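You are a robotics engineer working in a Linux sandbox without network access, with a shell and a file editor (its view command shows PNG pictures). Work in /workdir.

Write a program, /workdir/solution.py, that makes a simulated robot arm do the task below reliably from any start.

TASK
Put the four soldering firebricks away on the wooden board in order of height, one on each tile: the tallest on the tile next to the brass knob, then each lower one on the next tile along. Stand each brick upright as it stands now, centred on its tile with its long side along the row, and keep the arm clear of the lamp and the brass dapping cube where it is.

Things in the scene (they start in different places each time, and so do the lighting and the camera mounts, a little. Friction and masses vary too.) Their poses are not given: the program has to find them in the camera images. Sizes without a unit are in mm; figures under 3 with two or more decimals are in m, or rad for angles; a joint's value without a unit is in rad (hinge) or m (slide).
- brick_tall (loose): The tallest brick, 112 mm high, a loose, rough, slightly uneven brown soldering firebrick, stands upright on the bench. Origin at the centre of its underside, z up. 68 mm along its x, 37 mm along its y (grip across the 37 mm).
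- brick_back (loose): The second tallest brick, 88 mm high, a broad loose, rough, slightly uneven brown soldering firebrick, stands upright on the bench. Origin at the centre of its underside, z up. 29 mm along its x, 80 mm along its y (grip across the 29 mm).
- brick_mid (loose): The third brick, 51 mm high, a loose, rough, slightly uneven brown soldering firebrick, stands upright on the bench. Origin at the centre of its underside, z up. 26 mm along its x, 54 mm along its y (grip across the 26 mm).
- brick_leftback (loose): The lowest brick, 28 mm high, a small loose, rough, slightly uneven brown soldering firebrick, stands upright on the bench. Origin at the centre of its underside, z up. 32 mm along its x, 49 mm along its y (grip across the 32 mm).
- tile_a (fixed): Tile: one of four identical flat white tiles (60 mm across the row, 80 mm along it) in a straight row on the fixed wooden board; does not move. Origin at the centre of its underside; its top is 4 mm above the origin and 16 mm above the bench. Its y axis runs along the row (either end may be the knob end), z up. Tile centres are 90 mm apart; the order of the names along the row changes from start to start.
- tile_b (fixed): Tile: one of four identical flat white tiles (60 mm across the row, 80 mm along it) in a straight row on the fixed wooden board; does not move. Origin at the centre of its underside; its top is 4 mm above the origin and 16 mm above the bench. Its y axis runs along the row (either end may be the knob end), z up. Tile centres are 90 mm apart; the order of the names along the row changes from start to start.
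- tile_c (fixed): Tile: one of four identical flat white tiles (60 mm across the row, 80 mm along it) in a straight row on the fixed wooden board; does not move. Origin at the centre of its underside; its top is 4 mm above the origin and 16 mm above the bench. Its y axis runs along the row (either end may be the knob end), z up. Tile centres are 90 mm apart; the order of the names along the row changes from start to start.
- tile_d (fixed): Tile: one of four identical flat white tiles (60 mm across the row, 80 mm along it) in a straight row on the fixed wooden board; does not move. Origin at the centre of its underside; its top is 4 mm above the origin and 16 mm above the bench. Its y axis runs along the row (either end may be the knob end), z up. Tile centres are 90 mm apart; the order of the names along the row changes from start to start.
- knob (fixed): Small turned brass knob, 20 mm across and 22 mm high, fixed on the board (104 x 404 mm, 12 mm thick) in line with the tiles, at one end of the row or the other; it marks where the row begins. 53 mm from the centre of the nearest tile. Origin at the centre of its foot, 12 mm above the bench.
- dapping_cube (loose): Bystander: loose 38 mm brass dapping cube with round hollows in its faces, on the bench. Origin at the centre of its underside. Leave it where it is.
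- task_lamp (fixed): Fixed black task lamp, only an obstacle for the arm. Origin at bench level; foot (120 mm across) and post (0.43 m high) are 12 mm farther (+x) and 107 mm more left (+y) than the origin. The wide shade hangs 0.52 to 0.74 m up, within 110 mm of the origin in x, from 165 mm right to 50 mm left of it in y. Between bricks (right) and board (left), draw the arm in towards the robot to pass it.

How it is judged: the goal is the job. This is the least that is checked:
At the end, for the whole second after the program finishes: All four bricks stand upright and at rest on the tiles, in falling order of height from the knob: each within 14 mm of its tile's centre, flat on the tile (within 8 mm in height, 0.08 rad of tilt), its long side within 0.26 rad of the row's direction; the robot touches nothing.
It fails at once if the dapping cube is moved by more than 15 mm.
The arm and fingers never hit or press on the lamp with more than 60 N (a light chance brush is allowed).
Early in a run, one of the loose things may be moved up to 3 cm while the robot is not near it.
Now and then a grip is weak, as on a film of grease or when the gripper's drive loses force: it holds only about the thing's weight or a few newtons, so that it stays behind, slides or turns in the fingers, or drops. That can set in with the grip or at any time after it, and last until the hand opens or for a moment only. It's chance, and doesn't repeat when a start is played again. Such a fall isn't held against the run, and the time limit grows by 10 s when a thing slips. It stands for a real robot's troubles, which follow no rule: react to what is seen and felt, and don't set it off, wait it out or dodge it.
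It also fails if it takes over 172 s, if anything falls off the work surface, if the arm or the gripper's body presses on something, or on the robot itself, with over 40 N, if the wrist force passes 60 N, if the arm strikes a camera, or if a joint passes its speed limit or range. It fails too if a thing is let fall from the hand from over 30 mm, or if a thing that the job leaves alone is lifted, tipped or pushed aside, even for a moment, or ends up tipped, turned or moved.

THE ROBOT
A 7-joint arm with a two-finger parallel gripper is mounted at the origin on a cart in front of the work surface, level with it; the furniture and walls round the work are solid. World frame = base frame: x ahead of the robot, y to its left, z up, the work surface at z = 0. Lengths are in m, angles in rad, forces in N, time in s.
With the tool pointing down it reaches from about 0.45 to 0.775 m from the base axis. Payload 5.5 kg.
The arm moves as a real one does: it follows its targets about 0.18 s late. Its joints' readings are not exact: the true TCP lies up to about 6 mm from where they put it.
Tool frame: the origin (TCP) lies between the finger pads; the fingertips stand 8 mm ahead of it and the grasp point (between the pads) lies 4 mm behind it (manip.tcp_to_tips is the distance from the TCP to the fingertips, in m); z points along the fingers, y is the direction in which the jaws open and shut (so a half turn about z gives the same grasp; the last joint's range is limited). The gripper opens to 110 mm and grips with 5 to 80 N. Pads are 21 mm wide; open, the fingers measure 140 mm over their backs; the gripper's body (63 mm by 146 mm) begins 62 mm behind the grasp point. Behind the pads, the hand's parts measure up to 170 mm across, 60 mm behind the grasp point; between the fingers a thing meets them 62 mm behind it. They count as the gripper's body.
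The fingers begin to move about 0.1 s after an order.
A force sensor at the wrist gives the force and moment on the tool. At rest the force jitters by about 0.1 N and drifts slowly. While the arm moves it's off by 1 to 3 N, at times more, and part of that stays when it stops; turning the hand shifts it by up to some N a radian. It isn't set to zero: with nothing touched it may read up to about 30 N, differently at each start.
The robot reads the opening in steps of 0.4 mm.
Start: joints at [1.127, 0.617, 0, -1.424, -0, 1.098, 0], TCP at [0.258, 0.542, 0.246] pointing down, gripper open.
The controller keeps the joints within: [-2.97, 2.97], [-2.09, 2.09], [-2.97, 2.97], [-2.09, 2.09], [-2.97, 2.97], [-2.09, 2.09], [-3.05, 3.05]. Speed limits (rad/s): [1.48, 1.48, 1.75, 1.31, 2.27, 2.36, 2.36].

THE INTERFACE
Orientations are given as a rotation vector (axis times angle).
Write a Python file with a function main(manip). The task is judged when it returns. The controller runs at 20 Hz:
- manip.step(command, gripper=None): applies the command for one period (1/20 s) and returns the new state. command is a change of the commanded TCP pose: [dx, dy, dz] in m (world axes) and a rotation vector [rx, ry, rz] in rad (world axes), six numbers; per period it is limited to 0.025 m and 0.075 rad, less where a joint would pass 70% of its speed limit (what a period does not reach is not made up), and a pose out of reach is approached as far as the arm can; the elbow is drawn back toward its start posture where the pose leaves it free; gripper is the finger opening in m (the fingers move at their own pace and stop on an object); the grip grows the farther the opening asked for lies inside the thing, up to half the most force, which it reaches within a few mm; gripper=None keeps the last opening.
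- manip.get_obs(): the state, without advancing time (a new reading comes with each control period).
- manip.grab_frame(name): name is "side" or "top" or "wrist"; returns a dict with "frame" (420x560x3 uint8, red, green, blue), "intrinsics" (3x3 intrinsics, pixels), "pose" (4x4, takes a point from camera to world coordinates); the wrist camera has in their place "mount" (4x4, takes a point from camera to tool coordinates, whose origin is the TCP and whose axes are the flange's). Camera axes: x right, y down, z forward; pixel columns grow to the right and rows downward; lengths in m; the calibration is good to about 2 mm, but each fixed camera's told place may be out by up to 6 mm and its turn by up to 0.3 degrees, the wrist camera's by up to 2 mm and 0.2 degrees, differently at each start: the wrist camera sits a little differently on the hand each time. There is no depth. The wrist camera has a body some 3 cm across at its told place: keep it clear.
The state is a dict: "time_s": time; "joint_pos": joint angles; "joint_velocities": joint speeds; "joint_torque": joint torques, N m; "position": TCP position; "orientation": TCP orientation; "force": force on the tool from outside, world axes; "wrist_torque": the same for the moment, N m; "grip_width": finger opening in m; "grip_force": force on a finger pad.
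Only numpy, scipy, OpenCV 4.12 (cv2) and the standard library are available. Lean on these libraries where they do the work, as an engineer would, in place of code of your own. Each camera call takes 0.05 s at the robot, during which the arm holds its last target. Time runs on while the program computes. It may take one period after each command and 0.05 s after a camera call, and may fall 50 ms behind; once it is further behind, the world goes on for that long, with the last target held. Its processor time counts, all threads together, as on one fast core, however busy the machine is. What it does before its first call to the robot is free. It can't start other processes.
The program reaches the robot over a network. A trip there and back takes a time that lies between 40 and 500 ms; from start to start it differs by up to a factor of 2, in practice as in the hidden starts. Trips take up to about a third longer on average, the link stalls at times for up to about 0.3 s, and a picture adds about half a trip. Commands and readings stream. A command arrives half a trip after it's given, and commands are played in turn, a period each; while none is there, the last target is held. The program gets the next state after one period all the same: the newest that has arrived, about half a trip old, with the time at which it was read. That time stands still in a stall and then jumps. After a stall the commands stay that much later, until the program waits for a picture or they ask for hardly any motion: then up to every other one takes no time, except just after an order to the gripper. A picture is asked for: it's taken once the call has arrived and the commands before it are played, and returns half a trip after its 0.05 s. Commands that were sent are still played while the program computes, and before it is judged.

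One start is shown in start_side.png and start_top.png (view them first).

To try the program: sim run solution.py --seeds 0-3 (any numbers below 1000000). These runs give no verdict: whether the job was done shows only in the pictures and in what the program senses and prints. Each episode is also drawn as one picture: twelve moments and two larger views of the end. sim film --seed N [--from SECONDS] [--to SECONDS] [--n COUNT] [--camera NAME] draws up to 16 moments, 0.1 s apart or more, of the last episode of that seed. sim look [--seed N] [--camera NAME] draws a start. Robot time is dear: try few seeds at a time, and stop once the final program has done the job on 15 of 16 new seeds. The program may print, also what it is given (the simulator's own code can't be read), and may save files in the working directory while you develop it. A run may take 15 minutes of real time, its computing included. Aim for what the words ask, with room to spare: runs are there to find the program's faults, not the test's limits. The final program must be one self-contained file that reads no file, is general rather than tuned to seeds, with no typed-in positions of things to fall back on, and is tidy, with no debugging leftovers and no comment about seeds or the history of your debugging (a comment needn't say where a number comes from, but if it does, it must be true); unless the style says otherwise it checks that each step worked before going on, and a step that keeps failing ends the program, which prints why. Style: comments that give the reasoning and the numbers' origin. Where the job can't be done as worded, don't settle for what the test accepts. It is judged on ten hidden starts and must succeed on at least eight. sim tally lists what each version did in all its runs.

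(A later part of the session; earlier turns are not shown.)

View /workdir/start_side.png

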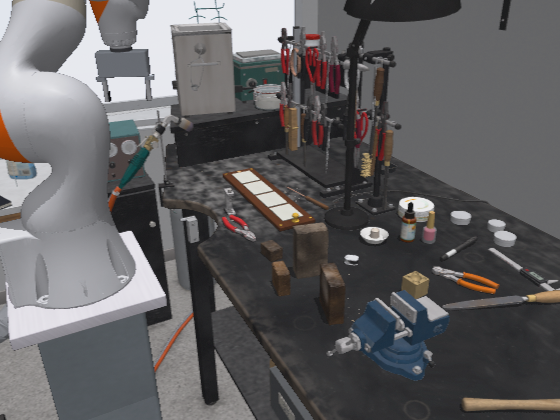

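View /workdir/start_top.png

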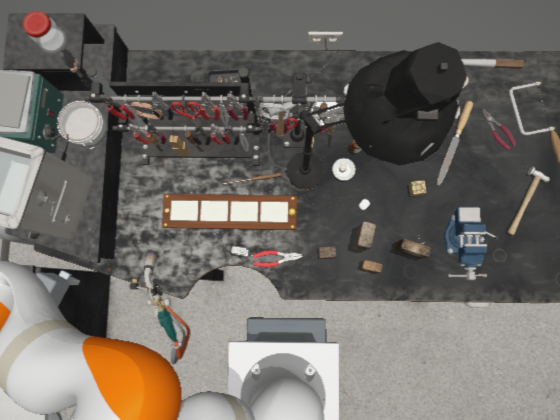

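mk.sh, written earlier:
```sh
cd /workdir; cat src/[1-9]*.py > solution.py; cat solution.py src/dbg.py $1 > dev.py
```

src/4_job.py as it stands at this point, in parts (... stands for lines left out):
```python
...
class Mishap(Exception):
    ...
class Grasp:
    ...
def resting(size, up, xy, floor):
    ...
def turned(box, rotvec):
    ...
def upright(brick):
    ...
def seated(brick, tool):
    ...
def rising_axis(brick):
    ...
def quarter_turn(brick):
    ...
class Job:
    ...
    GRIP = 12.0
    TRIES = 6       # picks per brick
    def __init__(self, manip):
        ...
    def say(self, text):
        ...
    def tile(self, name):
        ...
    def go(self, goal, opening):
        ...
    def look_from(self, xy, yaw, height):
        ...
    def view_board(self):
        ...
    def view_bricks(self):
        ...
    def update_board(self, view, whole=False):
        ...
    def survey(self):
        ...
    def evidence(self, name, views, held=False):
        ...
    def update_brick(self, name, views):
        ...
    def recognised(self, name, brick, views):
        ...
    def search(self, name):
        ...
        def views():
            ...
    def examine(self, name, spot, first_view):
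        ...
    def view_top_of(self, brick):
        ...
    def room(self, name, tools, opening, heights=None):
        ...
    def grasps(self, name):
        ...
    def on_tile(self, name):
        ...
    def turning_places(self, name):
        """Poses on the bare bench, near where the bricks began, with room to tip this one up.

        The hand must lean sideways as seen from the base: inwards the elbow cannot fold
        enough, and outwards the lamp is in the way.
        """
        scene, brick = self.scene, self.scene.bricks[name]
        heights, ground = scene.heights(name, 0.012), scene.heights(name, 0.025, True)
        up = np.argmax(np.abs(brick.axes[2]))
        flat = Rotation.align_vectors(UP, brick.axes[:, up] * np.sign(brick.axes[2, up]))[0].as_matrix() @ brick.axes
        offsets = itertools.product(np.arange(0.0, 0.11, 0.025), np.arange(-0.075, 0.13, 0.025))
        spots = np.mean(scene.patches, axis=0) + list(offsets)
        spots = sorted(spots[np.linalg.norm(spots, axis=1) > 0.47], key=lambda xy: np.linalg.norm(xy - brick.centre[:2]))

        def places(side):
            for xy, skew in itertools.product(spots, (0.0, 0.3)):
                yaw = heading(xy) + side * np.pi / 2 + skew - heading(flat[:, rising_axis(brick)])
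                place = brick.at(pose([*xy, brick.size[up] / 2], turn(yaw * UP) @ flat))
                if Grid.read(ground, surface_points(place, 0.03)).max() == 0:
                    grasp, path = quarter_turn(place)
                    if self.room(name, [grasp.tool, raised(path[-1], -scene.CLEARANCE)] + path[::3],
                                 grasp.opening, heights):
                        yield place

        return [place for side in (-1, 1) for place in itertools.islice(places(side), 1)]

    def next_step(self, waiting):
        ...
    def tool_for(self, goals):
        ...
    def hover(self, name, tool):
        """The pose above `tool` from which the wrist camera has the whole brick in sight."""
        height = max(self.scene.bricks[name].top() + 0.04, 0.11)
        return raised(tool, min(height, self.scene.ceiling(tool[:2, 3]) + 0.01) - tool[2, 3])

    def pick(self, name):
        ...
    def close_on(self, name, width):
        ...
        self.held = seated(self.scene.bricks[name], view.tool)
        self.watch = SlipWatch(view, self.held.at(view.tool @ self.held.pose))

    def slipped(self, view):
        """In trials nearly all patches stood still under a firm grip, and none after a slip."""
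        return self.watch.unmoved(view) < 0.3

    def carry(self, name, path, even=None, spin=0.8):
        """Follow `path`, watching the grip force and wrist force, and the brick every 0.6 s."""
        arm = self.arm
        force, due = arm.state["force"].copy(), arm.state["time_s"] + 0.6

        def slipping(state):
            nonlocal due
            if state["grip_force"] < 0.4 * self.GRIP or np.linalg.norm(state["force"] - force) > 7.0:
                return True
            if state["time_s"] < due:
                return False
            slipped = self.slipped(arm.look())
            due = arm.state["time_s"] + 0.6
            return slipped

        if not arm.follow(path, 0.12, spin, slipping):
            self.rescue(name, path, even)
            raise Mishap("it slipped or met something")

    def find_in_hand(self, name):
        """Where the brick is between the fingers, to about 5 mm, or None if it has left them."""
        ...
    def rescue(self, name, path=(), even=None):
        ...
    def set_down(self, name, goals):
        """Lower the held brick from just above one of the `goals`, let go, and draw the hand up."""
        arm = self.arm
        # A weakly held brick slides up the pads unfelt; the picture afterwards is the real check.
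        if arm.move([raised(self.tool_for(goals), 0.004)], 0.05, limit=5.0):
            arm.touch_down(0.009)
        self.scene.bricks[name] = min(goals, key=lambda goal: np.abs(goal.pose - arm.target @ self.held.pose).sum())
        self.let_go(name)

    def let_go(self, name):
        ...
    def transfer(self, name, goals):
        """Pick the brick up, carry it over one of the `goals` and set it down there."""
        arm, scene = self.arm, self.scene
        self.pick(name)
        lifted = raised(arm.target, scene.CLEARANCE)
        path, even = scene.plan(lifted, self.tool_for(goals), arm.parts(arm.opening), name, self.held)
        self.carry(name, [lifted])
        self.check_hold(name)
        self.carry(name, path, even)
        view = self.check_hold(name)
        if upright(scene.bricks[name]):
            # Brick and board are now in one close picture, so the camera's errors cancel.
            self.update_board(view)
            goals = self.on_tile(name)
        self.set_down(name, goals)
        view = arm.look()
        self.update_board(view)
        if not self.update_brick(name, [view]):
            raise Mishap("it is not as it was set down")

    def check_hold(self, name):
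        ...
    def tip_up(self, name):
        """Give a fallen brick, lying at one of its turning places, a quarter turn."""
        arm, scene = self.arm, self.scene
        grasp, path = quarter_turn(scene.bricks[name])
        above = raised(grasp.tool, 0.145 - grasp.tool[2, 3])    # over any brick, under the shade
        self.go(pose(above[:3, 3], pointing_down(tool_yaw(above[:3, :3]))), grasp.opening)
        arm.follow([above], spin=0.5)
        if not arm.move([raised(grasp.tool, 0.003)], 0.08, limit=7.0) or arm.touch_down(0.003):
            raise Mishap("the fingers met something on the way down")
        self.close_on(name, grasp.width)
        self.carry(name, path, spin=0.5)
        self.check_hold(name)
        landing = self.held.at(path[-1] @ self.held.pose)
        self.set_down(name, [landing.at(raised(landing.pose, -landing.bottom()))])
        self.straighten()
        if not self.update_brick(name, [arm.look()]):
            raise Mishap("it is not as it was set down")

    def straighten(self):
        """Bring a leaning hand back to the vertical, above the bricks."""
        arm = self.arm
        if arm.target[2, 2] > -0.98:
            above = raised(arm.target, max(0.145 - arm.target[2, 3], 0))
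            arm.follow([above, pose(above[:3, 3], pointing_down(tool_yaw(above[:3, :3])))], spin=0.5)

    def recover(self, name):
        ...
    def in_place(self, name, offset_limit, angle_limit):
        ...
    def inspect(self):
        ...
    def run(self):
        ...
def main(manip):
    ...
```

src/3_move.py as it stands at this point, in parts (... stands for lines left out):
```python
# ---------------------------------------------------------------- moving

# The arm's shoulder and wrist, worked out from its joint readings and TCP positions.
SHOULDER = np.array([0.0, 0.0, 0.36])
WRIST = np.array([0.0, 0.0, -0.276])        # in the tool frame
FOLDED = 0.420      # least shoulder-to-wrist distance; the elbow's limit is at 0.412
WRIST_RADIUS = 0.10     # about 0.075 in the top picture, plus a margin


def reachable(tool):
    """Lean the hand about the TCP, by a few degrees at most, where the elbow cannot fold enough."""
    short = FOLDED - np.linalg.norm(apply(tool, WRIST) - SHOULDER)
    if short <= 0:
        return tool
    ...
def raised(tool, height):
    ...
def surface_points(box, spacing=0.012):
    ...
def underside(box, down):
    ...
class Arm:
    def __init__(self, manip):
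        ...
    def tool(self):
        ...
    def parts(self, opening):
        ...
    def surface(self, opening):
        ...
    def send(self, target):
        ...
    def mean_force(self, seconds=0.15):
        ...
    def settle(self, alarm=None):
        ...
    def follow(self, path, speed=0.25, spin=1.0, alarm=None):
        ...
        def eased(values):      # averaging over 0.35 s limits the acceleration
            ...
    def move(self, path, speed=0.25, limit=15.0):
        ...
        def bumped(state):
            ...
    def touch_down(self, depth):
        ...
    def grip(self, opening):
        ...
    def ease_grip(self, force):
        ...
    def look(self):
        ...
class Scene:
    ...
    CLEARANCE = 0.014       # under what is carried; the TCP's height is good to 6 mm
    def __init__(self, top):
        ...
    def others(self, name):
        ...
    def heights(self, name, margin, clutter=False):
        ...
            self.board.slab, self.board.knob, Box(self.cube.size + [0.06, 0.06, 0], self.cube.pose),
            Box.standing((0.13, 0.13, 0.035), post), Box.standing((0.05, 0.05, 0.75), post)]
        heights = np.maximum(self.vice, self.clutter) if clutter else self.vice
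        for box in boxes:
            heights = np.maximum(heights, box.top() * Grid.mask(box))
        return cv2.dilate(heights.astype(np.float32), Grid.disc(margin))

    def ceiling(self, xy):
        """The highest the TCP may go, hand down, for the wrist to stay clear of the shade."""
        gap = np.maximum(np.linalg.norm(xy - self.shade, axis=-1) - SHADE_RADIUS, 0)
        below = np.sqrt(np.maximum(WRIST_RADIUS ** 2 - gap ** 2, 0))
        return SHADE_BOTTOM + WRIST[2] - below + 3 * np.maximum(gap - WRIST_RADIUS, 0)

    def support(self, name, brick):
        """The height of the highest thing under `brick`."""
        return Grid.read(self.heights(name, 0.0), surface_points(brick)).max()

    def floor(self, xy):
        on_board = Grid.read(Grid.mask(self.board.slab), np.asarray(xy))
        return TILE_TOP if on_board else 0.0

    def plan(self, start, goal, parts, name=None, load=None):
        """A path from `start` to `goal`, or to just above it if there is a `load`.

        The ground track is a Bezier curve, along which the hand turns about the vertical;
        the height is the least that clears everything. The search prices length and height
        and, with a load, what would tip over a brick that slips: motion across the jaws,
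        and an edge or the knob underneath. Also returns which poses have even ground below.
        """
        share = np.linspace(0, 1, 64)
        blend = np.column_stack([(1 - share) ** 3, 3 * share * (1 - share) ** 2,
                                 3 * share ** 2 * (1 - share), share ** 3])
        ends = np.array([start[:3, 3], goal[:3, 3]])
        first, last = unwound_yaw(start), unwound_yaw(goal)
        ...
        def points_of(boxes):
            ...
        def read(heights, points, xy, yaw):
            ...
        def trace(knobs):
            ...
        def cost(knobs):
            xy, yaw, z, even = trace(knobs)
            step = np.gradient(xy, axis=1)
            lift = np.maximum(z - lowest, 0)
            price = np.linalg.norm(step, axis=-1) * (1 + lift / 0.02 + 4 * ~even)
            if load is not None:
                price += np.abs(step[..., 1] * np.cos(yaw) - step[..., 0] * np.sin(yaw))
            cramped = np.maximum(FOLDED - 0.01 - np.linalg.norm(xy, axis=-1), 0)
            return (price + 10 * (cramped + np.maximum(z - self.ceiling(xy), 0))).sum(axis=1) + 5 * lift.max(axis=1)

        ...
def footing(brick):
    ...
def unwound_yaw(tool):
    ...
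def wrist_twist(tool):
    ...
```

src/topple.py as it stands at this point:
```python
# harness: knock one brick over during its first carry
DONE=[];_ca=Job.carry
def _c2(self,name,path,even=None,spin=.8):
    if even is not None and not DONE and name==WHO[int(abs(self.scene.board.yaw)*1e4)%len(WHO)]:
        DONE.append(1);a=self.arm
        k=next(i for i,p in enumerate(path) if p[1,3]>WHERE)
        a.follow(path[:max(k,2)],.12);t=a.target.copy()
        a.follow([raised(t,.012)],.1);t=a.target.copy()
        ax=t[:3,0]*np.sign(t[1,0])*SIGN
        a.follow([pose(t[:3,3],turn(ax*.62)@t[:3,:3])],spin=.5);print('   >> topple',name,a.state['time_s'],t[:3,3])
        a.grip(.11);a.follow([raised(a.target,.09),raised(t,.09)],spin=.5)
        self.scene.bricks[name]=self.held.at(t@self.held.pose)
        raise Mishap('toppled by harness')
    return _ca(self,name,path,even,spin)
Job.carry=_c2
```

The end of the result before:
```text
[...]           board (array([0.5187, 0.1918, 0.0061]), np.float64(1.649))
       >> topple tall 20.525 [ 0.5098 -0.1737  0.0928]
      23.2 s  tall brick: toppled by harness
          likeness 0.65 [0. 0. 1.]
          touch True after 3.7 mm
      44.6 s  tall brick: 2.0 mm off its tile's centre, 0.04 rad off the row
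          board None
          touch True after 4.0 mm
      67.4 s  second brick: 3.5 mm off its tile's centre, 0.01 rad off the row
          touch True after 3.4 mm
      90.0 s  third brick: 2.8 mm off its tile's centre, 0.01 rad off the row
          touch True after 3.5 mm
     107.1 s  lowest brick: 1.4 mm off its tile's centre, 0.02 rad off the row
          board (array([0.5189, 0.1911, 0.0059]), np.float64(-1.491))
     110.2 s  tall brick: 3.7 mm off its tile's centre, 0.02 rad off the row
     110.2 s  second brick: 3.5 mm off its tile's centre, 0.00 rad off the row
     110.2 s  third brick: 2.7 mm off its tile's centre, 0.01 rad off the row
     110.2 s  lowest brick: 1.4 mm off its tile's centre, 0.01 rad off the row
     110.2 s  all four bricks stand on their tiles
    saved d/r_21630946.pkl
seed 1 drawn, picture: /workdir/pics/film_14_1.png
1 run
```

```bash
cd /workdir; python3 -c "
import pickle,numpy as np
from scipy.spatial.transform import Rotation as R
np.set_printoptions(precision=4,suppress=True)
L,P=pickle.load(open('d/r_21620991.pkl','rb'))
for o in L[::2]:
  if 59.5<o['time_s']<63.5 or 26<o['time_s']<28: print('%.2f'%o['time_s'],o['position'],R.from_rotvec(o['orientation']).as_matrix()[:2,2],o['force'].round(1),round(o['grip_force'],1),o['grip_width'],round(o['g'],5),o['joint_pos'][3].round(3))
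print()
for o in L[::6]:
  if 132<o['time_s']<154: print('%.2f'%o['time_s'],o['position'],o['force'].round(1),round(o['grip_force'],1),o['grip_width'],round(o['g'],5))
"
```

```text
26.07 [ 0.5117 -0.3103  0.0636] [-0.0001  0.0001] [ 2.  -0.  -0.7] 0.0 0.067083 0.067 -1.505
26.18 [ 0.5117 -0.3103  0.0625] [-0.0001  0.0001] [2.8 0.3 0.1] 0.0 0.067083 0.067 -1.505
26.28 [ 0.5117 -0.3103  0.0622] [-0.  0.] [2.5 0.1 0. ] 0.0 0.067083 0.029 -1.505
26.38 [ 0.5117 -0.3103  0.0621] [-0.  0.] [ 2.5 -0.   0. ] 0.0 0.067083 0.029 -1.505
26.48 [ 0.5117 -0.3103  0.062 ] [-0. -0.] [2.4 0.1 0.2] 0.0 0.055334 0.029 -1.505
26.58 [ 0.5117 -0.3103  0.062 ] [ 0. -0.] [2.4 0.1 0.6] 40.0 0.036384 0.029 -1.504
26.68 [ 0.5117 -0.3103  0.062 ] [ 0. -0.] [2.4 0.1 0.4] 40.0 0.036384 0.029 -1.504
26.78 [ 0.5117 -0.3103  0.062 ] [ 0. -0.] [2.4 0.2 0.6] 40.0 0.036384 0.029 -1.504
26.88 [ 0.5117 -0.3103  0.062 ] [ 0. -0.] [2.3 0.2 0.6] 40.0 0.036384 0.03568 -1.504
26.97 [ 0.5117 -0.3103  0.062 ] [ 0. -0.] [2.3 0.2 0.7] 40.0 0.036384 0.03582 -1.504
27.05 [ 0.5117 -0.3103  0.062 ] [ 0. -0.] [2.4 0.1 0.6] 40.0 0.036384 0.03595 -1.504
27.16 [ 0.5117 -0.3103  0.062 ] [ 0. -0.] [2.2 0.  0.6] 31.5 0.036384 0.03607 -1.504
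27.25 [ 0.5117 -0.3103  0.062 ] [ 0. -0.] [2.3 0.1 0.7] 26.7 0.036384 0.03615 -1.504
27.38 [ 0.5117 -0.3103  0.062 ] [ 0.0001 -0.    ] [2.7 0.  0.4] 7.1 0.036384 0.03619 -1.504
27.47 [ 0.5117 -0.3103  0.062 ] [ 0.0001 -0.    ] [ 2.6 -0.   0.2] 6.9 0.036763 0.03616 -1.504
27.57 [ 0.5117 -0.3103  0.062 ] [ 0.0001 -0.    ] [ 2.6 -0.   0.2] 6.8 0.036763 0.03614 -1.504
27.68 [ 0.5117 -0.3103  0.062 ] [ 0.0001 -0.    ] [ 2.6 -0.1  0.3] 6.8 0.036763 0.03611 -1.504
27.78 [ 0.5117 -0.3103  0.062 ] [ 0.0001 -0.    ] [ 2.6 -0.   0.3] 6.8 0.036763 0.03609 -1.504
27.88 [ 0.5117 -0.3103  0.062 ] [ 0.0001 -0.    ] [ 2.6 -0.1  0.2] 6.8 0.036763 0.03607 -1.504
27.98 [ 0.5117 -0.3103  0.062 ] [ 0.0001 -0.    ] [ 2.6 -0.1  0.3] 6.8 0.036763 0.03604 -1.504
59.60 [ 0.3944 -0.1177  0.0481] [-0.0237  0.0071] [2.3 0.3 4.8] 39.6 0.029183 0.021 -2.067
59.70 [ 0.3944 -0.1177  0.0481] [-0.0238  0.0071] [2.2 0.4 5.1] 39.6 0.029183 0.021 -2.067
59.77 [ 0.3944 -0.1177  0.0481] [-0.0238  0.0071] [2.2 0.3 5.1] 39.6 0.029183 0.02855 -2.067
59.90 [ 0.3944 -0.1177  0.0481] [-0.0238  0.0071] [2.  0.2 5.2] 39.6 0.029183 0.02868 -2.067
59.98 [ 0.3944 -0.1177  0.0481] [-0.0238  0.0071] [1.9 0.3 5.2] 35.6 0.029183 0.02881 -2.067
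60.10 [ 0.3944 -0.1177  0.0481] [-0.0239  0.0071] [1.7 0.2 5.2] 29.4 0.029183 0.02891 -2.067
60.18 [ 0.3944 -0.1177  0.0481] [-0.0239  0.0071] [1.8 0.1 5.1] 27.0 0.029561999999999998 0.02899 -2.067
60.30 [ 0.3944 -0.1177  0.0481] [-0.0239  0.0071] [1.5 0.1 4.9] 22.4 0.029561999999999998 0.02906 -2.067
60.37 [ 0.3944 -0.1177  0.048 ] [-0.0239  0.0071] [ 1.5 -0.1  4.9] 20.8 0.029561999999999998 0.0291 -2.067
60.49 [ 0.3943 -0.1177  0.048 ] [-0.0239  0.0071] [ 1.4 -0.   4.9] 18.2 0.029561999999999998 0.02914 -2.067
60.59 [ 0.3943 -0.1177  0.048 ] [-0.024   0.0071] [ 1.4 -0.   4.9] 16.8 0.029561999999999998 0.02917 -2.067
60.69 [ 0.3943 -0.1177  0.048 ] [-0.024   0.0071] [ 1.4 -0.1  4.8] 15.6 0.029561999999999998 0.02919 -2.067
60.78 [ 0.3943 -0.1177  0.048 ] [-0.024   0.0071] [ 1.3 -0.1  4.8] 14.9 0.029561999999999998 0.02921 -2.067
60.89 [ 0.3943 -0.1177  0.048 ] [-0.024   0.0071] [ 1.4 -0.1  4.8] 14.1 0.029561999999999998 0.02921 -2.067
61.00 [ 0.3943 -0.1177  0.048 ] [-0.024   0.0071] [ 1.3 -0.   4.7] 13.6 0.029561999999999998 0.02921 -2.067
61.77 [ 0.3943 -0.1177  0.048 ] [-0.024   0.0071] [ 1.4 -0.2  4.8] 13.5 0.029561999999999998 0.02921 -2.067
61.85 [ 0.3943 -0.1177  0.048 ] [-0.024   0.0071] [ 1.3 -0.1  4.8] 13.5 0.029561999999999998 0.02921 -2.067
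62.17 [ 0.3943 -0.1177  0.051 ] [-0.0246  0.0073] [ 2.6 -0.  -1.2] 13.5 0.029561999999999998 0.02921 -2.067
62.29 [ 0.3944 -0.1177  0.0521] [-0.0249  0.0074] [ 2.8 -0.1 -1.7] 13.5 0.029561999999999998 0.02921 -2.067
62.39 [ 0.3943 -0.1177  0.0525] [-0.025   0.0075] [ 2.4 -0.1 -2.2] 13.5 0.029561999999999998 0.02921 -2.067
62.50 [ 0.3943 -0.1177  0.0542] [-0.0256  0.0076] [ 2.3  0.1 -1.7] 13.5 0.029561999999999998 0.02921 -2.067
62.58 [ 0.3943 -0.1177  0.0567] [-0.0262  0.0078] [ 2.1 -0.5 -0.8] 13.5 0.029561999999999998 0.02921 -2.067
62.70 [ 0.3944 -0.1177  0.0589] [-0.0264  0.0079] [ 2.5 -0.2 -1. ] 13.5 0.029561999999999998 0.02921 -2.067
62.78 [ 0.3944 -0.1177  0.0585] [-0.0264  0.0079] [ 2.5 -0.4 -1.5] 13.5 0.029561999999999998 0.02921 -2.067
62.89 [ 0.3943 -0.1177  0.0567] [-0.0261  0.0078] [ 3.1  0.3 -0.6] 13.5 0.029561999999999998 0.02921 -2.067
63.00 [ 0.3943 -0.1177  0.0545] [-0.0258  0.0077] [ 1.6  0.  -1.3] 13.5 0.029561999999999998 0.02921 -2.067
63.10 [ 0.3943 -0.1177  0.0532] [-0.0256  0.0076] [ 1.9 -0.1 -1.3] 13.5 0.029561999999999998 0.02921 -2.067
63.44 [ 0.3943 -0.1177  0.0525] [-0.0254  0.0076] [ 2.4 -0.  -0.9] 13.5 0.029561999999999998 0.02921 -2.067

132.17 [0.5086 0.1053 0.1091] [ 2.4 -0.1  0.3] 0.0 0.047375 0.04739
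132.87 [0.5085 0.1053 0.11  ] [ 2.7 -0.   0.2] 0.0 0.047375 0.075
133.16 [0.5083 0.1032 0.11  ] [2.5 1.2 0. ] 0.0 0.072389 0.075
133.47 [0.5039 0.0635 0.11  ] [3.6 1.2 0.8] 0.0 0.075042 0.075
133.76 [ 0.4962 -0.0028  0.11  ] [ 3.5  1.4 -1. ] 0.0 0.075042 0.075
134.06 [ 0.4878 -0.0732  0.11  ] [ 4.7 -0.8  0.7] 0.0 0.075042 0.075
134.37 [ 0.479  -0.1463  0.11  ] [3.2 1.3 0.9] 0.0 0.075042 0.075
134.67 [ 0.4709 -0.213   0.11  ] [ 3.4 -1.6  1.8] 0.0 0.075042 0.075
134.97 [ 0.4669 -0.2424  0.11  ] [ 2.4 -0.2 -0.1] 0.0 0.075042 0.075
135.52 [ 0.4666 -0.2446  0.11  ] [ 2.6  0.2 -0. ] 0.0 0.075042 0.062
135.79 [ 0.4666 -0.2446  0.11  ] [2.7 0.2 0. ] 0.0 0.062535 0.062
136.12 [ 0.4666 -0.2445  0.1099] [ 2.8 -0.1  0.5] 0.0 0.062156 0.062
136.42 [ 0.4673 -0.2435  0.101 ] [3.5 0.4 0.4] 0.0 0.062156 0.062
136.72 [ 0.4675 -0.2431  0.079 ] [2.2 1.5 0.8] 0.0 0.062156 0.062
137.02 [ 0.4675 -0.2431  0.0551] [3.1 0.4 0.8] 0.0 0.062156 0.062
137.32 [ 0.4675 -0.2431  0.0316] [ 2.8 -0.5  0.5] 0.0 0.062156 0.062
137.59 [ 0.4674 -0.2431  0.0196] [ 2.6 -0.1 -0.5] 0.0 0.062156 0.062
137.92 [ 0.4675 -0.2431  0.0181] [ 2.6 -0.1  0.5] 0.0 0.062156 0.024
138.20 [ 0.4675 -0.2431  0.018 ] [ 2.3 -0.   1.1] 40.0 0.031457 0.024
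138.52 [ 0.4675 -0.2431  0.018 ] [2.4 0.1 0.9] 40.0 0.031457 0.03089
138.81 [ 0.4675 -0.2431  0.018 ] [2.6 0.1 1.3] 25.1 0.031457 0.03121
139.10 [ 0.4675 -0.2431  0.018 ] [2.2 0.1 1.1] 15.2 0.031836 0.03129
139.17 [ 0.4675 -0.2431  0.018 ] [ 2.3 -0.1  1.1] 15.2 0.031836 0.0313
139.70 [ 0.4675 -0.2431  0.018 ] [2.2 0.1 1.1] 15.0 0.031836 0.03134
140.00 [ 0.4675 -0.2431  0.018 ] [2.3 0.1 1.1] 14.3 0.031836 0.03137
141.78 [ 0.4675 -0.2431  0.018 ] [ 2.2 -0.1  1.2] 12.6 0.031836 0.03137
142.08 [ 0.4674 -0.2431  0.0201] [ 2.5  0.5 -0.5] 12.6 0.031836 0.03137
142.61 [ 0.4675 -0.2431  0.0318] [ 2.5 -0.4 -0.2] 12.6 0.031836 0.03137
143.12 [ 0.4675 -0.243   0.032 ] [ 2.3 -0.7 -0.3] 12.6 0.031836 0.03137
143.43 [ 0.4696 -0.2413  0.0335] [ 2.8  0.5 -0.3] 12.6 0.031836 0.03137
143.94 [ 0.4727 -0.235   0.037 ] [ 2.6 -0.6 -0.7] 12.6 0.031836 0.03137
144.26 [ 0.4752 -0.2165  0.0398] [ 2.  -1.  -0.2] 12.6 0.031836 0.03137
144.81 [ 0.4808 -0.1712  0.043 ] [ 2.6 -0.1 -0.5] 12.6 0.031836 0.03137
145.11 [ 0.4832 -0.1541  0.0437] [2.3 0.1 0.2] 12.6 0.031836 0.03137
145.68 [ 0.4909 -0.1008  0.0455] [ 2.3  0.6 -0.1] 12.6 0.031836 0.03137
145.97 [ 0.4931 -0.0867  0.0465] [ 2.2 -1.6  0.1] 12.6 0.031836 0.03137
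146.52 [ 0.5024 -0.0278  0.0488] [ 3.   1.2 -0.1] 12.6 0.031836 0.03137
146.82 [ 0.5042 -0.0162  0.0488] [ 2.7 -1.3 -0.3] 12.6 0.031836 0.03137
147.12 [0.508  0.0074 0.0484] [ 2.2  0.6 -0.5] 12.6 0.031836 0.03137
147.89 [0.509  0.0138 0.048 ] [ 2.6 -0.1  0. ] 12.6 0.031836 0.03137
148.21 [0.5095 0.0144 0.0448] [ 3.   0.4 -0.1] 12.6 0.031836 0.03137
148.49 [0.5104 0.0155 0.0389] [ 2.4 -0.2 -0.3] 12.6 0.031836 0.03137
148.81 [0.5105 0.0156 0.038 ] [ 2.5  0.  -0.2] 12.6 0.031836 0.03137
149.11 [0.5105 0.0156 0.038 ] [ 2.6 -0.  -0.2] 12.6 0.031836 0.03137
149.39 [0.5105 0.0156 0.0374] [ 2.7 -0.1 -0.3] 12.6 0.031836 0.03137
149.71 [0.5105 0.0156 0.0369] [ 2.5 -0.4  0.1] 12.6 0.031836 0.03137
150.01 [0.5105 0.0156 0.0362] [ 2.4  0.2 -0.1] 12.6 0.031836 0.03137
150.29 [0.5105 0.0156 0.0357] [ 2.6  0.1 -0. ] 12.6 0.031836 0.03137
150.61 [0.5105 0.0156 0.035 ] [ 2.6 -0.2 -0. ] 12.6 0.031836 0.03137
150.89 [0.5105 0.0156 0.0344] [ 2.1 -0.1 -0.1] 12.6 0.031836 0.03137
151.21 [0.5105 0.0156 0.0339] [-0.1 -0.7  9.6] 12.5 0.031836 0.03137
151.50 [0.5105 0.0156 0.0336] [-4.4 -0.7 24.4] 12.6 0.031836 0.05384
151.80 [0.5106 0.0156 0.0339] [2.5 0.1 0.5] 0.0 0.053439 0.05384
152.08 [0.5106 0.0156 0.0339] [2.4 0.1 0.4] 0.0 0.053818 0.05384
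152.41 [0.5105 0.0156 0.0412] [ 2.9  0.4 -0.9] 0.0 0.053818 0.05384
152.69 [0.5107 0.0157 0.0692] [2.  0.4 0. ] 0.0 0.053818 0.05384
152.97 [0.5107 0.0157 0.0991] [2.  0.3 0.8] 0.0 0.053818 0.05384
153.31 [0.5106 0.0156 0.1096] [ 2.8  0.1 -0.1] 0.0 0.053818 0.05384
153.82 [0.5105 0.0157 0.11  ] [2.6 0.  0.1] 0.0 0.058745 0.11
```

```bash
cd /workdir; python3 - <<'E'
s=open('src/4_job.py').read()
s=s.replace("def carry(self, name, path, even=None, spin=0.8):","def carry(self, name, path, even=None, spin=0.8, limit=7.0):")
s=s.replace('np.linalg.norm(state["force"] - force) > 7.0','np.linalg.norm(state["force"] - force) > limit')
s=s.replace("        self.carry(name, [lifted])\n","        self.carry(name, [lifted], limit=30.0)      # closing may have pressed it on to the bench\n")
s=s.replace("self.carry(name, path, spin=0.5)","self.carry(name, path, spin=0.6, limit=30.0)")
s=s.replace("arm.follow(path, 0.12, spin, slipping)","arm.follow(path, 0.15, spin, slipping)")
s=s.replace("raised(self.tool_for(goals), 0.004)], 0.05","raised(self.tool_for(goals), 0.003)], 0.05").replace("arm.touch_down(0.009)","arm.touch_down(0.008)")
open('src/4_job.py','w').write(s)
s=open('src/3_move.py').read()
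s=s.replace('''                price += np.abs(step[..., 1] * np.cos(yaw) - step[..., 0] * np.sin(yaw))
''','''                price += np.abs(step[..., 1] * np.cos(yaw) - step[..., 0] * np.sin(yaw))
                price += np.maximum(load.size[2] + 0.04 - np.linalg.norm(xy - self.cube.centre[:2], axis=-1), 0)
''').replace("and an edge or the knob underneath. Also returns which poses have even ground below.","and an edge or the knob underneath; also being near enough to the cube to fall on it.\n        Returns the poses, and which of them have even ground below.")
open('src/3_move.py','w').write(s)
for f in ('src/weak.py','src/topple.py'):
    s=open(f).read().replace("spin=.8):","**k):").replace("even,spin)","even,**k)")
    s=s.replace("a.grip(.11);a.follow([raised(a.target,.09),raised(t,.09)],spin=.5)","a.grip(.11);u=pose(a.target[:3,3]-.065*t[:3,0]*np.sign(t[1,0]),a.target[:3,:3]);a.follow([u],.1);a.follow([raised(u,.15-u[2,3]),raised(t,.15-t[2,3])],spin=.5)")
    s=s.replace("WHO[int(abs(self.scene.board.yaw)*1e4)%len(WHO)]","WHO")
    open(f,'w').write(s)
E
sh mk.sh src/topple.py; echo "WHO='tall';WHERE=-.15;SIGN=1" >> dev.py;  sim run dev.py --seeds 1
```

```text
seed 1: stopped at 21.02 s: the arm or the gripper's body pressed on something with over 40 N (arm wrist2 on near_tool_10_c0) (21.02 s, 1.2 s of it while the program computed)
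  peaks (forces smoothed over 0.04 s; joint_speed as a share of its limit): {'wrist_N': 9.72, 'joint_speed': 0.37}
  printed:
          board (array([0.5187, 0.1918, 0.0061]), np.float64(1.649))
    saved d/r_21637605.pkl
seed 1 drawn, picture: /workdir/pics/film_15_1.png
1 run
```

```bash
cd /workdir; cat > src/topple.py <<'E'
# harness: knock one brick over during its first carry
DONE=[];_ca=Job.carry
def _c2(self,name,path,even=None,**kw):
    if even is not None and not DONE and name==WHO:
        DONE.append(1);a=self.arm
        k=next(i for i,p in enumerate(path) if p[1,3]>WHERE)
        a.follow(path[:max(k,2)],.12);b=self.held.at(a.target@self.held.pose);gap=b.bottom()-self.scene.support(name,b)
        a.follow([raised(a.target,.003-gap)],.05);t=a.target.copy();b=self.held.at(t@self.held.pose)
        a.grip(.11);u=raised(t,b.top()-.004-t[2,3]);d=t[:3,1]*np.sign(t[0,1])*SIGN
        a.follow([u]);a.follow([pose(u[:3,3]+d*(.055+.22*b.size[2]),u[:3,:3])],.1);a.follow([raised(a.target,.14-a.target[2,3])])
        print('   >> topple',name,a.state['time_s'],t[:3,3],d)
        self.scene.bricks[name]=b
        raise Mishap('toppled by harness')
    return _ca(self,name,path,even,**kw)
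Job.carry=_c2
E
sh mk.sh src/topple.py; echo "WHO='tall';WHERE=-.15;SIGN=1" >> dev.py;  sim run dev.py --seeds 1;sh mk.sh src/topple.py; echo "WHO='third';WHERE=-.12;SIGN=1" >> dev.py;  sim run dev.py --seeds 3
```

```text
seed 1: stopped at 23.67 s: the arm or the gripper's body pressed on something with over 40 N (arm wrist2 on task_lamp_c2) (23.67 s, 1.09 s of it while the program computed)
  peaks (forces smoothed over 0.04 s; joint_speed as a share of its limit): {'wrist_N': 2.66, 'joint_speed': 0.36}
  printed:
          board (array([0.5187, 0.1918, 0.0061]), np.float64(1.649))
    saved d/r_21641447.pkl
seed 1 drawn, picture: /workdir/pics/film_16_1.png
1 run
seed 3: ran (114.46 s, 2.91 s of it while the program computed)
  peaks (forces smoothed over 0.04 s; joint_speed as a share of its limit): {'wrist_N': 24.66, 'joint_speed': 0.39}
  printed:
          board (array([0.5074, 0.1513, 0.0069]), np.float64(1.576))
          touch True after 2.7 mm
      30.3 s  tall brick: 2.6 mm off its tile's centre, 0.00 rad off the row
          touch True after 2.6 mm
      48.7 s  second brick: 5.5 mm off its tile's centre, 0.00 rad off the row
       >> topple third 64.7083 [ 0.4555 -0.122   0.0325] [1.    0.005 0.   ]
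      64.7 s  third brick: toppled by harness
          likeness 0.94 [0. 0. 1.]
          touch True after 2.9 mm
      81.8 s  third brick: 2.8 mm off its tile's centre, 0.01 rad off the row
      91.3 s  lowest brick: the grip does not come to its force
          likeness 0.98 [0. 0. 1.]
          touch True after 3.1 mm
     109.6 s  lowest brick: 1.2 mm off its tile's centre, 0.02 rad off the row
          board (array([0.5074, 0.1503, 0.0061]), np.float64(-1.566))
     112.8 s  tall brick: 3.1 mm off its tile's centre, 0.01 rad off the row
     112.8 s  second brick: 1.1 mm off its tile's centre, 0.00 rad off the row
     112.8 s  third brick: 1.5 mm off its tile's centre, 0.01 rad off the row
     112.8 s  lowest brick: 2.2 mm off its tile's centre, 0.03 rad off the row
     112.8 s  all four bricks stand on their tiles
    saved d/r_21652120.pkl
seed 3 drawn, picture: /workdir/pics/film_17_3.png
1 run
```

```bash
cd /workdir; python3 -c "
exec(open('solution.py').read())
import pickle
np.set_printoptions(precision=4,suppress=True)
for f in ('d/r_21641447.pkl','d/r_21637605.pkl'):
  L,P=pickle.load(open(f,'rb'))
  print(find_shade(View(P[0]['shot'])))
  for o in L[-10::3]:print('%.2f'%o['time_s'],o['position'],apply(pose(o['position'],turn(o['orientation'])),WRIST),o['joint_pos'])
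"; sim film --seed 1 --from 22 --to 23.7 --n 4 --camera side;sim film --seed 1 --from 22 --to 23.7 --n 4 --camera top; sim film --seed 3 --from 60 --to 66 --n 12 --camera wrist
```

```text
[ 0.648 -0.225]
23.14 [ 0.5947 -0.1462  0.111 ] [ 0.5947 -0.1462  0.387 ] [-0.2766  0.8233  0.0548 -1.4534 -0.0528  0.8664 -1.8539]
23.31 [ 0.5948 -0.1462  0.1117] [ 0.5948 -0.1462  0.3877] [-0.2744  0.8222  0.0516 -1.453  -0.0495  0.8678 -1.8561]
23.46 [ 0.5948 -0.1462  0.1186] [ 0.5948 -0.1462  0.3946] [-0.2729  0.8116  0.0492 -1.4516 -0.0463  0.8798 -1.8582]
23.60 [ 0.5948 -0.1462  0.1291] [ 0.5949 -0.1462  0.4051] [-0.2716  0.7958  0.0473 -1.449  -0.0433  0.8978 -1.8603]
[ 0.648 -0.225]
20.48 [ 0.5154 -0.1524  0.0935] [ 0.5679 -0.1485  0.3644] [-0.3224  0.817   0.0979 -1.5467 -0.1605  0.9696 -1.7943]
20.62 [ 0.5154 -0.1525  0.0935] [ 0.5857 -0.1471  0.3603] [-0.3006  0.8517  0.0825 -1.487  -0.1622  1.0575 -1.7897]
20.78 [ 0.5154 -0.1525  0.0935] [ 0.6076 -0.1454  0.3535] [-0.2757  0.8985  0.0644 -1.4103 -0.1641  1.1669 -1.7862]
20.93 [ 0.5154 -0.1525  0.0935] [ 0.6257 -0.144   0.3464] [-0.2566  0.941   0.0499 -1.3434 -0.1656  1.2592 -1.7851]
picture: /workdir/pics/part_0_1.png
picture: /workdir/pics/part_1_1.png
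picture: /workdir/pics/part_2_3.png
```

View /workdir/pics/part_0_1.png

View /workdir/pics/part_1_1.png

View /workdir/pics/part_2_3.png

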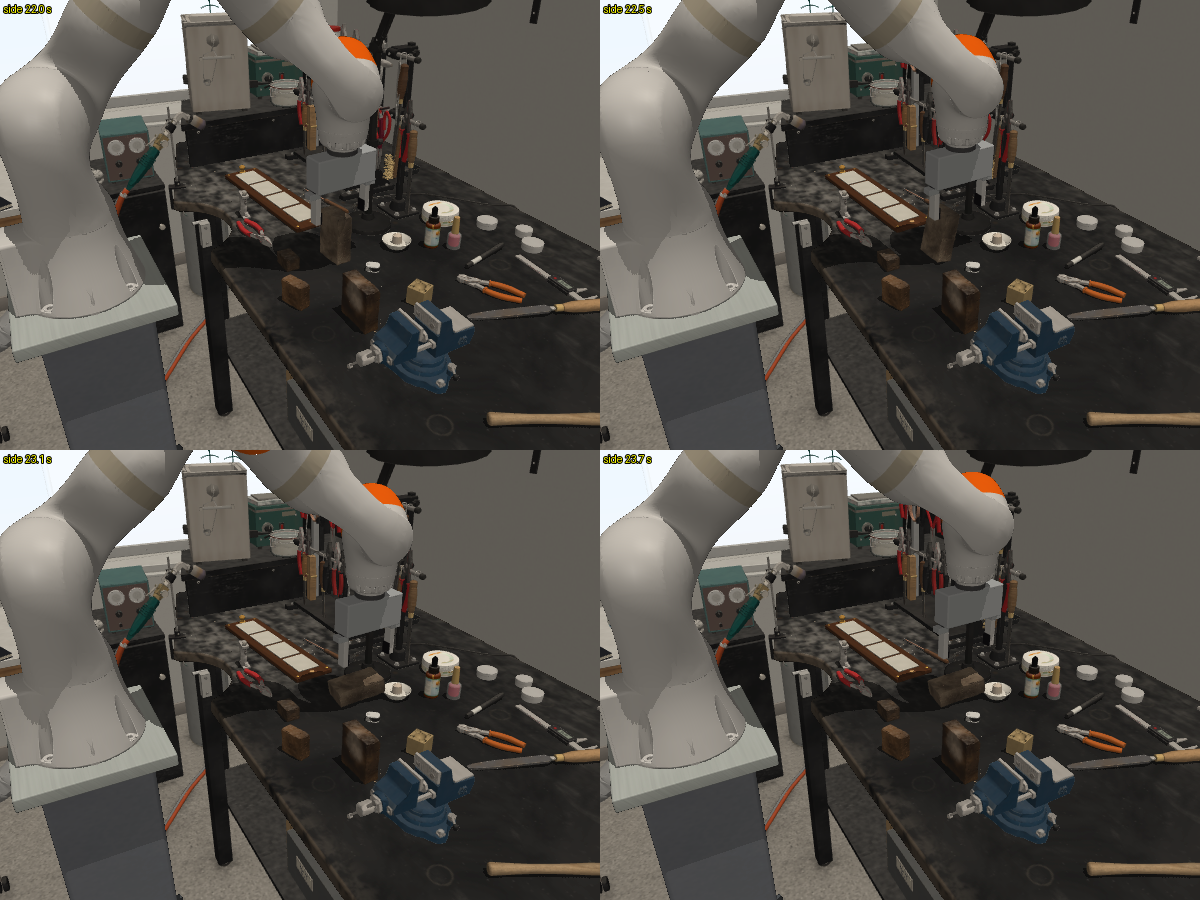

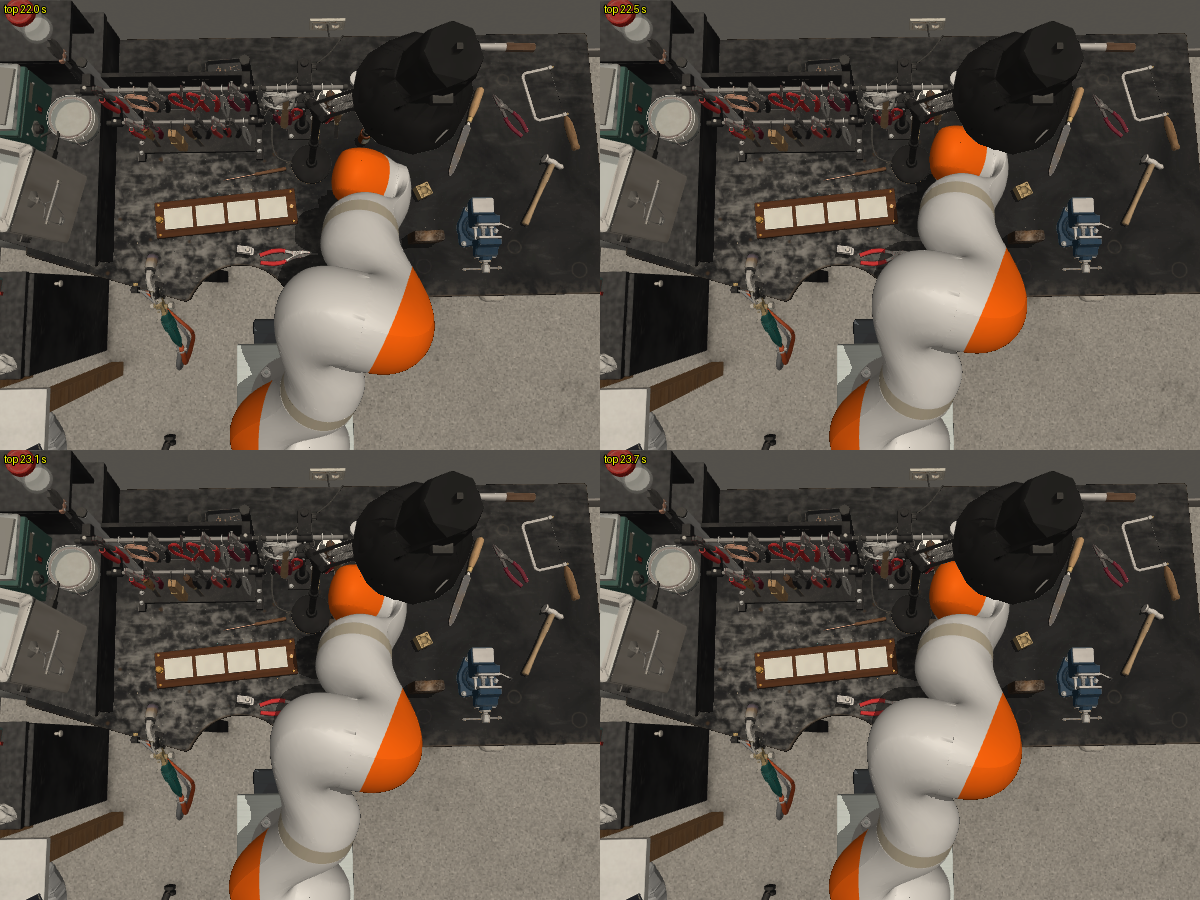

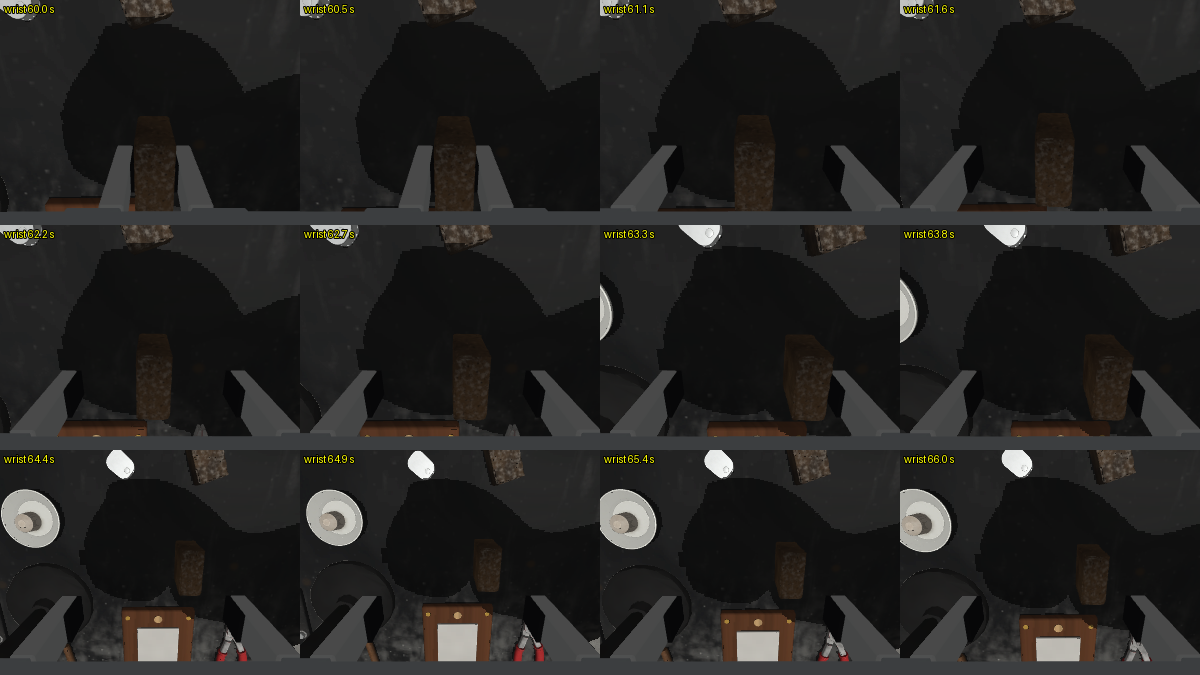

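```bash
cd /workdir; python3 - <<'E'
s=open('src/3_move.py').read()
s=s.replace("WRIST_RADIUS = 0.10     # about 0.075 in the top picture, plus a margin\n","WRIST_WIDE, WRIST_HIGH = 0.10, 0.11     # the wrist's housing round that point, with a margin\n")
a=s.index('    def ceiling');b=s.index('    def support')
s=s[:a]+'''    def ceiling(self, xy):
        """The highest the TCP may go, hand down, for the wrist to stay clear of the lamp's top.

        That is the shade, and the neck that slants up to it from the post's 0.43 m.
        """
        neck = self.shade + SHADE_TO_POST - [0, 0.045]
        limits = []
        for centre, radius, bottom in ((self.shade, SHADE_RADIUS, SHADE_BOTTOM), (neck, 0.03, 0.46)):
            gap = np.maximum(np.linalg.norm(xy - centre, axis=-1) - radius, 0)
            below = WRIST_HIGH * np.sqrt(np.maximum(1 - (gap / WRIST_WIDE) ** 2, 0))
            limits.append(bottom + WRIST[2] - below + 3 * np.maximum(gap - WRIST_WIDE, 0))
        return np.minimum(*limits)

'''+s[b:]
open('src/3_move.py','w').write(s)
s=open('src/4_job.py').read()
s=s.replace("self.scene.ceiling(tool[:2, 3]) + 0.01)","self.scene.ceiling(tool[:2, 3]))")
s=s.replace("above = raised(grasp.tool, 0.145 - grasp.tool[2, 3])    # over any brick, under the shade","above = raised(grasp.tool, self.TIPPING_HEIGHT - grasp.tool[2, 3])")
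s=s.replace("max(0.145 - arm.target[2, 3], 0)","max(self.TIPPING_HEIGHT - arm.target[2, 3], 0)")
s=s.replace("    TRIES = 6 ","    TIPPING_HEIGHT = 0.134      # of the TCP, to lean the hand: over the bricks, under the shade\n    TRIES = 6 ")
s=s.replace("        spots = sorted(spots[np.linalg.norm(spots, axis=1) > 0.47], key=","        spots = spots[(np.linalg.norm(spots, axis=1) > 0.47) & (scene.ceiling(spots) > self.TIPPING_HEIGHT - 0.001)]\n        spots = sorted(spots, key=")
open('src/4_job.py','w').write(s)
s=open('src/topple.py').read().replace("(.055+.22*b.size[2])","(.055+.9*b.size[1])").replace(".14-a.target[2,3]",".125-a.target[2,3]")
open('src/topple.py','w').write(s)
E
sh mk.sh src/topple.py; echo "WHO='tall';WHERE=-.19;SIGN=-1" >> dev.py;  sim run dev.py --seeds 1;sh mk.sh src/topple.py; echo "WHO='third';WHERE=-.14;SIGN=1" >> dev.py;  sim run dev.py --seeds 3
```

```text
seed 1: ran (127.13 s, 5.05 s of it while the program computed)
  peaks (forces smoothed over 0.04 s; joint_speed as a share of its limit): {'wrist_N': 22.16, 'joint_speed': 0.56}
  printed:
          board (array([0.5187, 0.1918, 0.0061]), np.float64(1.649))
       >> topple tall 23.4833 [ 0.492  -0.1914  0.065 ] [-0.9818  0.19   -0.    ]
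      23.5 s  tall brick: toppled by harness
          likeness 0.20 [ 0.9605 -0.2781 -0.009 ]
      36.2 s  tall brick: the fingers closed to 60 mm instead of 68 mm
          likeness 0.19 [ 0.9658 -0.2508 -0.0655]
      49.5 s  tall brick: the fingers closed to 60 mm instead of 68 mm
          likeness 0.20 [ 0.9631 -0.2618 -0.0629]
      62.7 s  tall brick: the fingers closed to 61 mm instead of 68 mm
          likeness 0.20 [ 0.9618 -0.2665 -0.0629]
      75.4 s  tall brick: the fingers closed to 61 mm instead of 68 mm
          likeness 0.12 [ 0.9617 -0.2741  0.    ]
          touch True after 3.0 mm
     104.8 s  second brick: 3.7 mm off its tile's centre, 0.00 rad off the row
          touch True after 2.5 mm
     125.7 s  third brick: 3.1 mm off its tile's centre, 0.01 rad off the row
    Stopped: the hand has no room to move any of the bricks.
    saved d/r_21674375.pkl
seed 1 drawn, picture: /workdir/pics/film_18_1.png
1 run
seed 3: ran (106.65 s, 3.32 s of it while the program computed)
  peaks (forces smoothed over 0.04 s; joint_speed as a share of its limit): {'wrist_N': 24.15, 'joint_speed': 0.39}
  printed:
          board (array([0.5073, 0.1513, 0.0068]), np.float64(1.576))
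          touch True after 2.7 mm
      30.8 s  tall brick: 2.8 mm off its tile's centre, 0.01 rad off the row
          touch True after 2.2 mm
      49.4 s  second brick: 1.1 mm off its tile's centre, 0.01 rad off the row
       >> topple third 66.0083 [ 0.4422 -0.1448  0.0325] [ 1.      0.0051 -0.    ]
      66.0 s  third brick: toppled by harness
          likeness 0.94 [0. 0. 1.]
          touch True after 3.0 mm
      83.7 s  third brick: 2.3 mm off its tile's centre, 0.01 rad off the row
          touch True after 3.1 mm
     101.9 s  lowest brick: 0.9 mm off its tile's centre, 0.02 rad off the row
          board (array([0.5071, 0.1504, 0.0065]), np.float64(-1.565))
     105.0 s  tall brick: 2.5 mm off its tile's centre, 0.00 rad off the row
     105.0 s  second brick: 0.9 mm off its tile's centre, 0.01 rad off the row
     105.0 s  third brick: 2.0 mm off its tile's centre, 0.01 rad off the row
     105.0 s  lowest brick: 1.1 mm off its tile's centre, 0.01 rad off the row
     105.0 s  all four bricks stand on their tiles
    saved d/r_21686382.pkl
seed 3 drawn, picture: /workdir/pics/film_19_3.png
1 run
```

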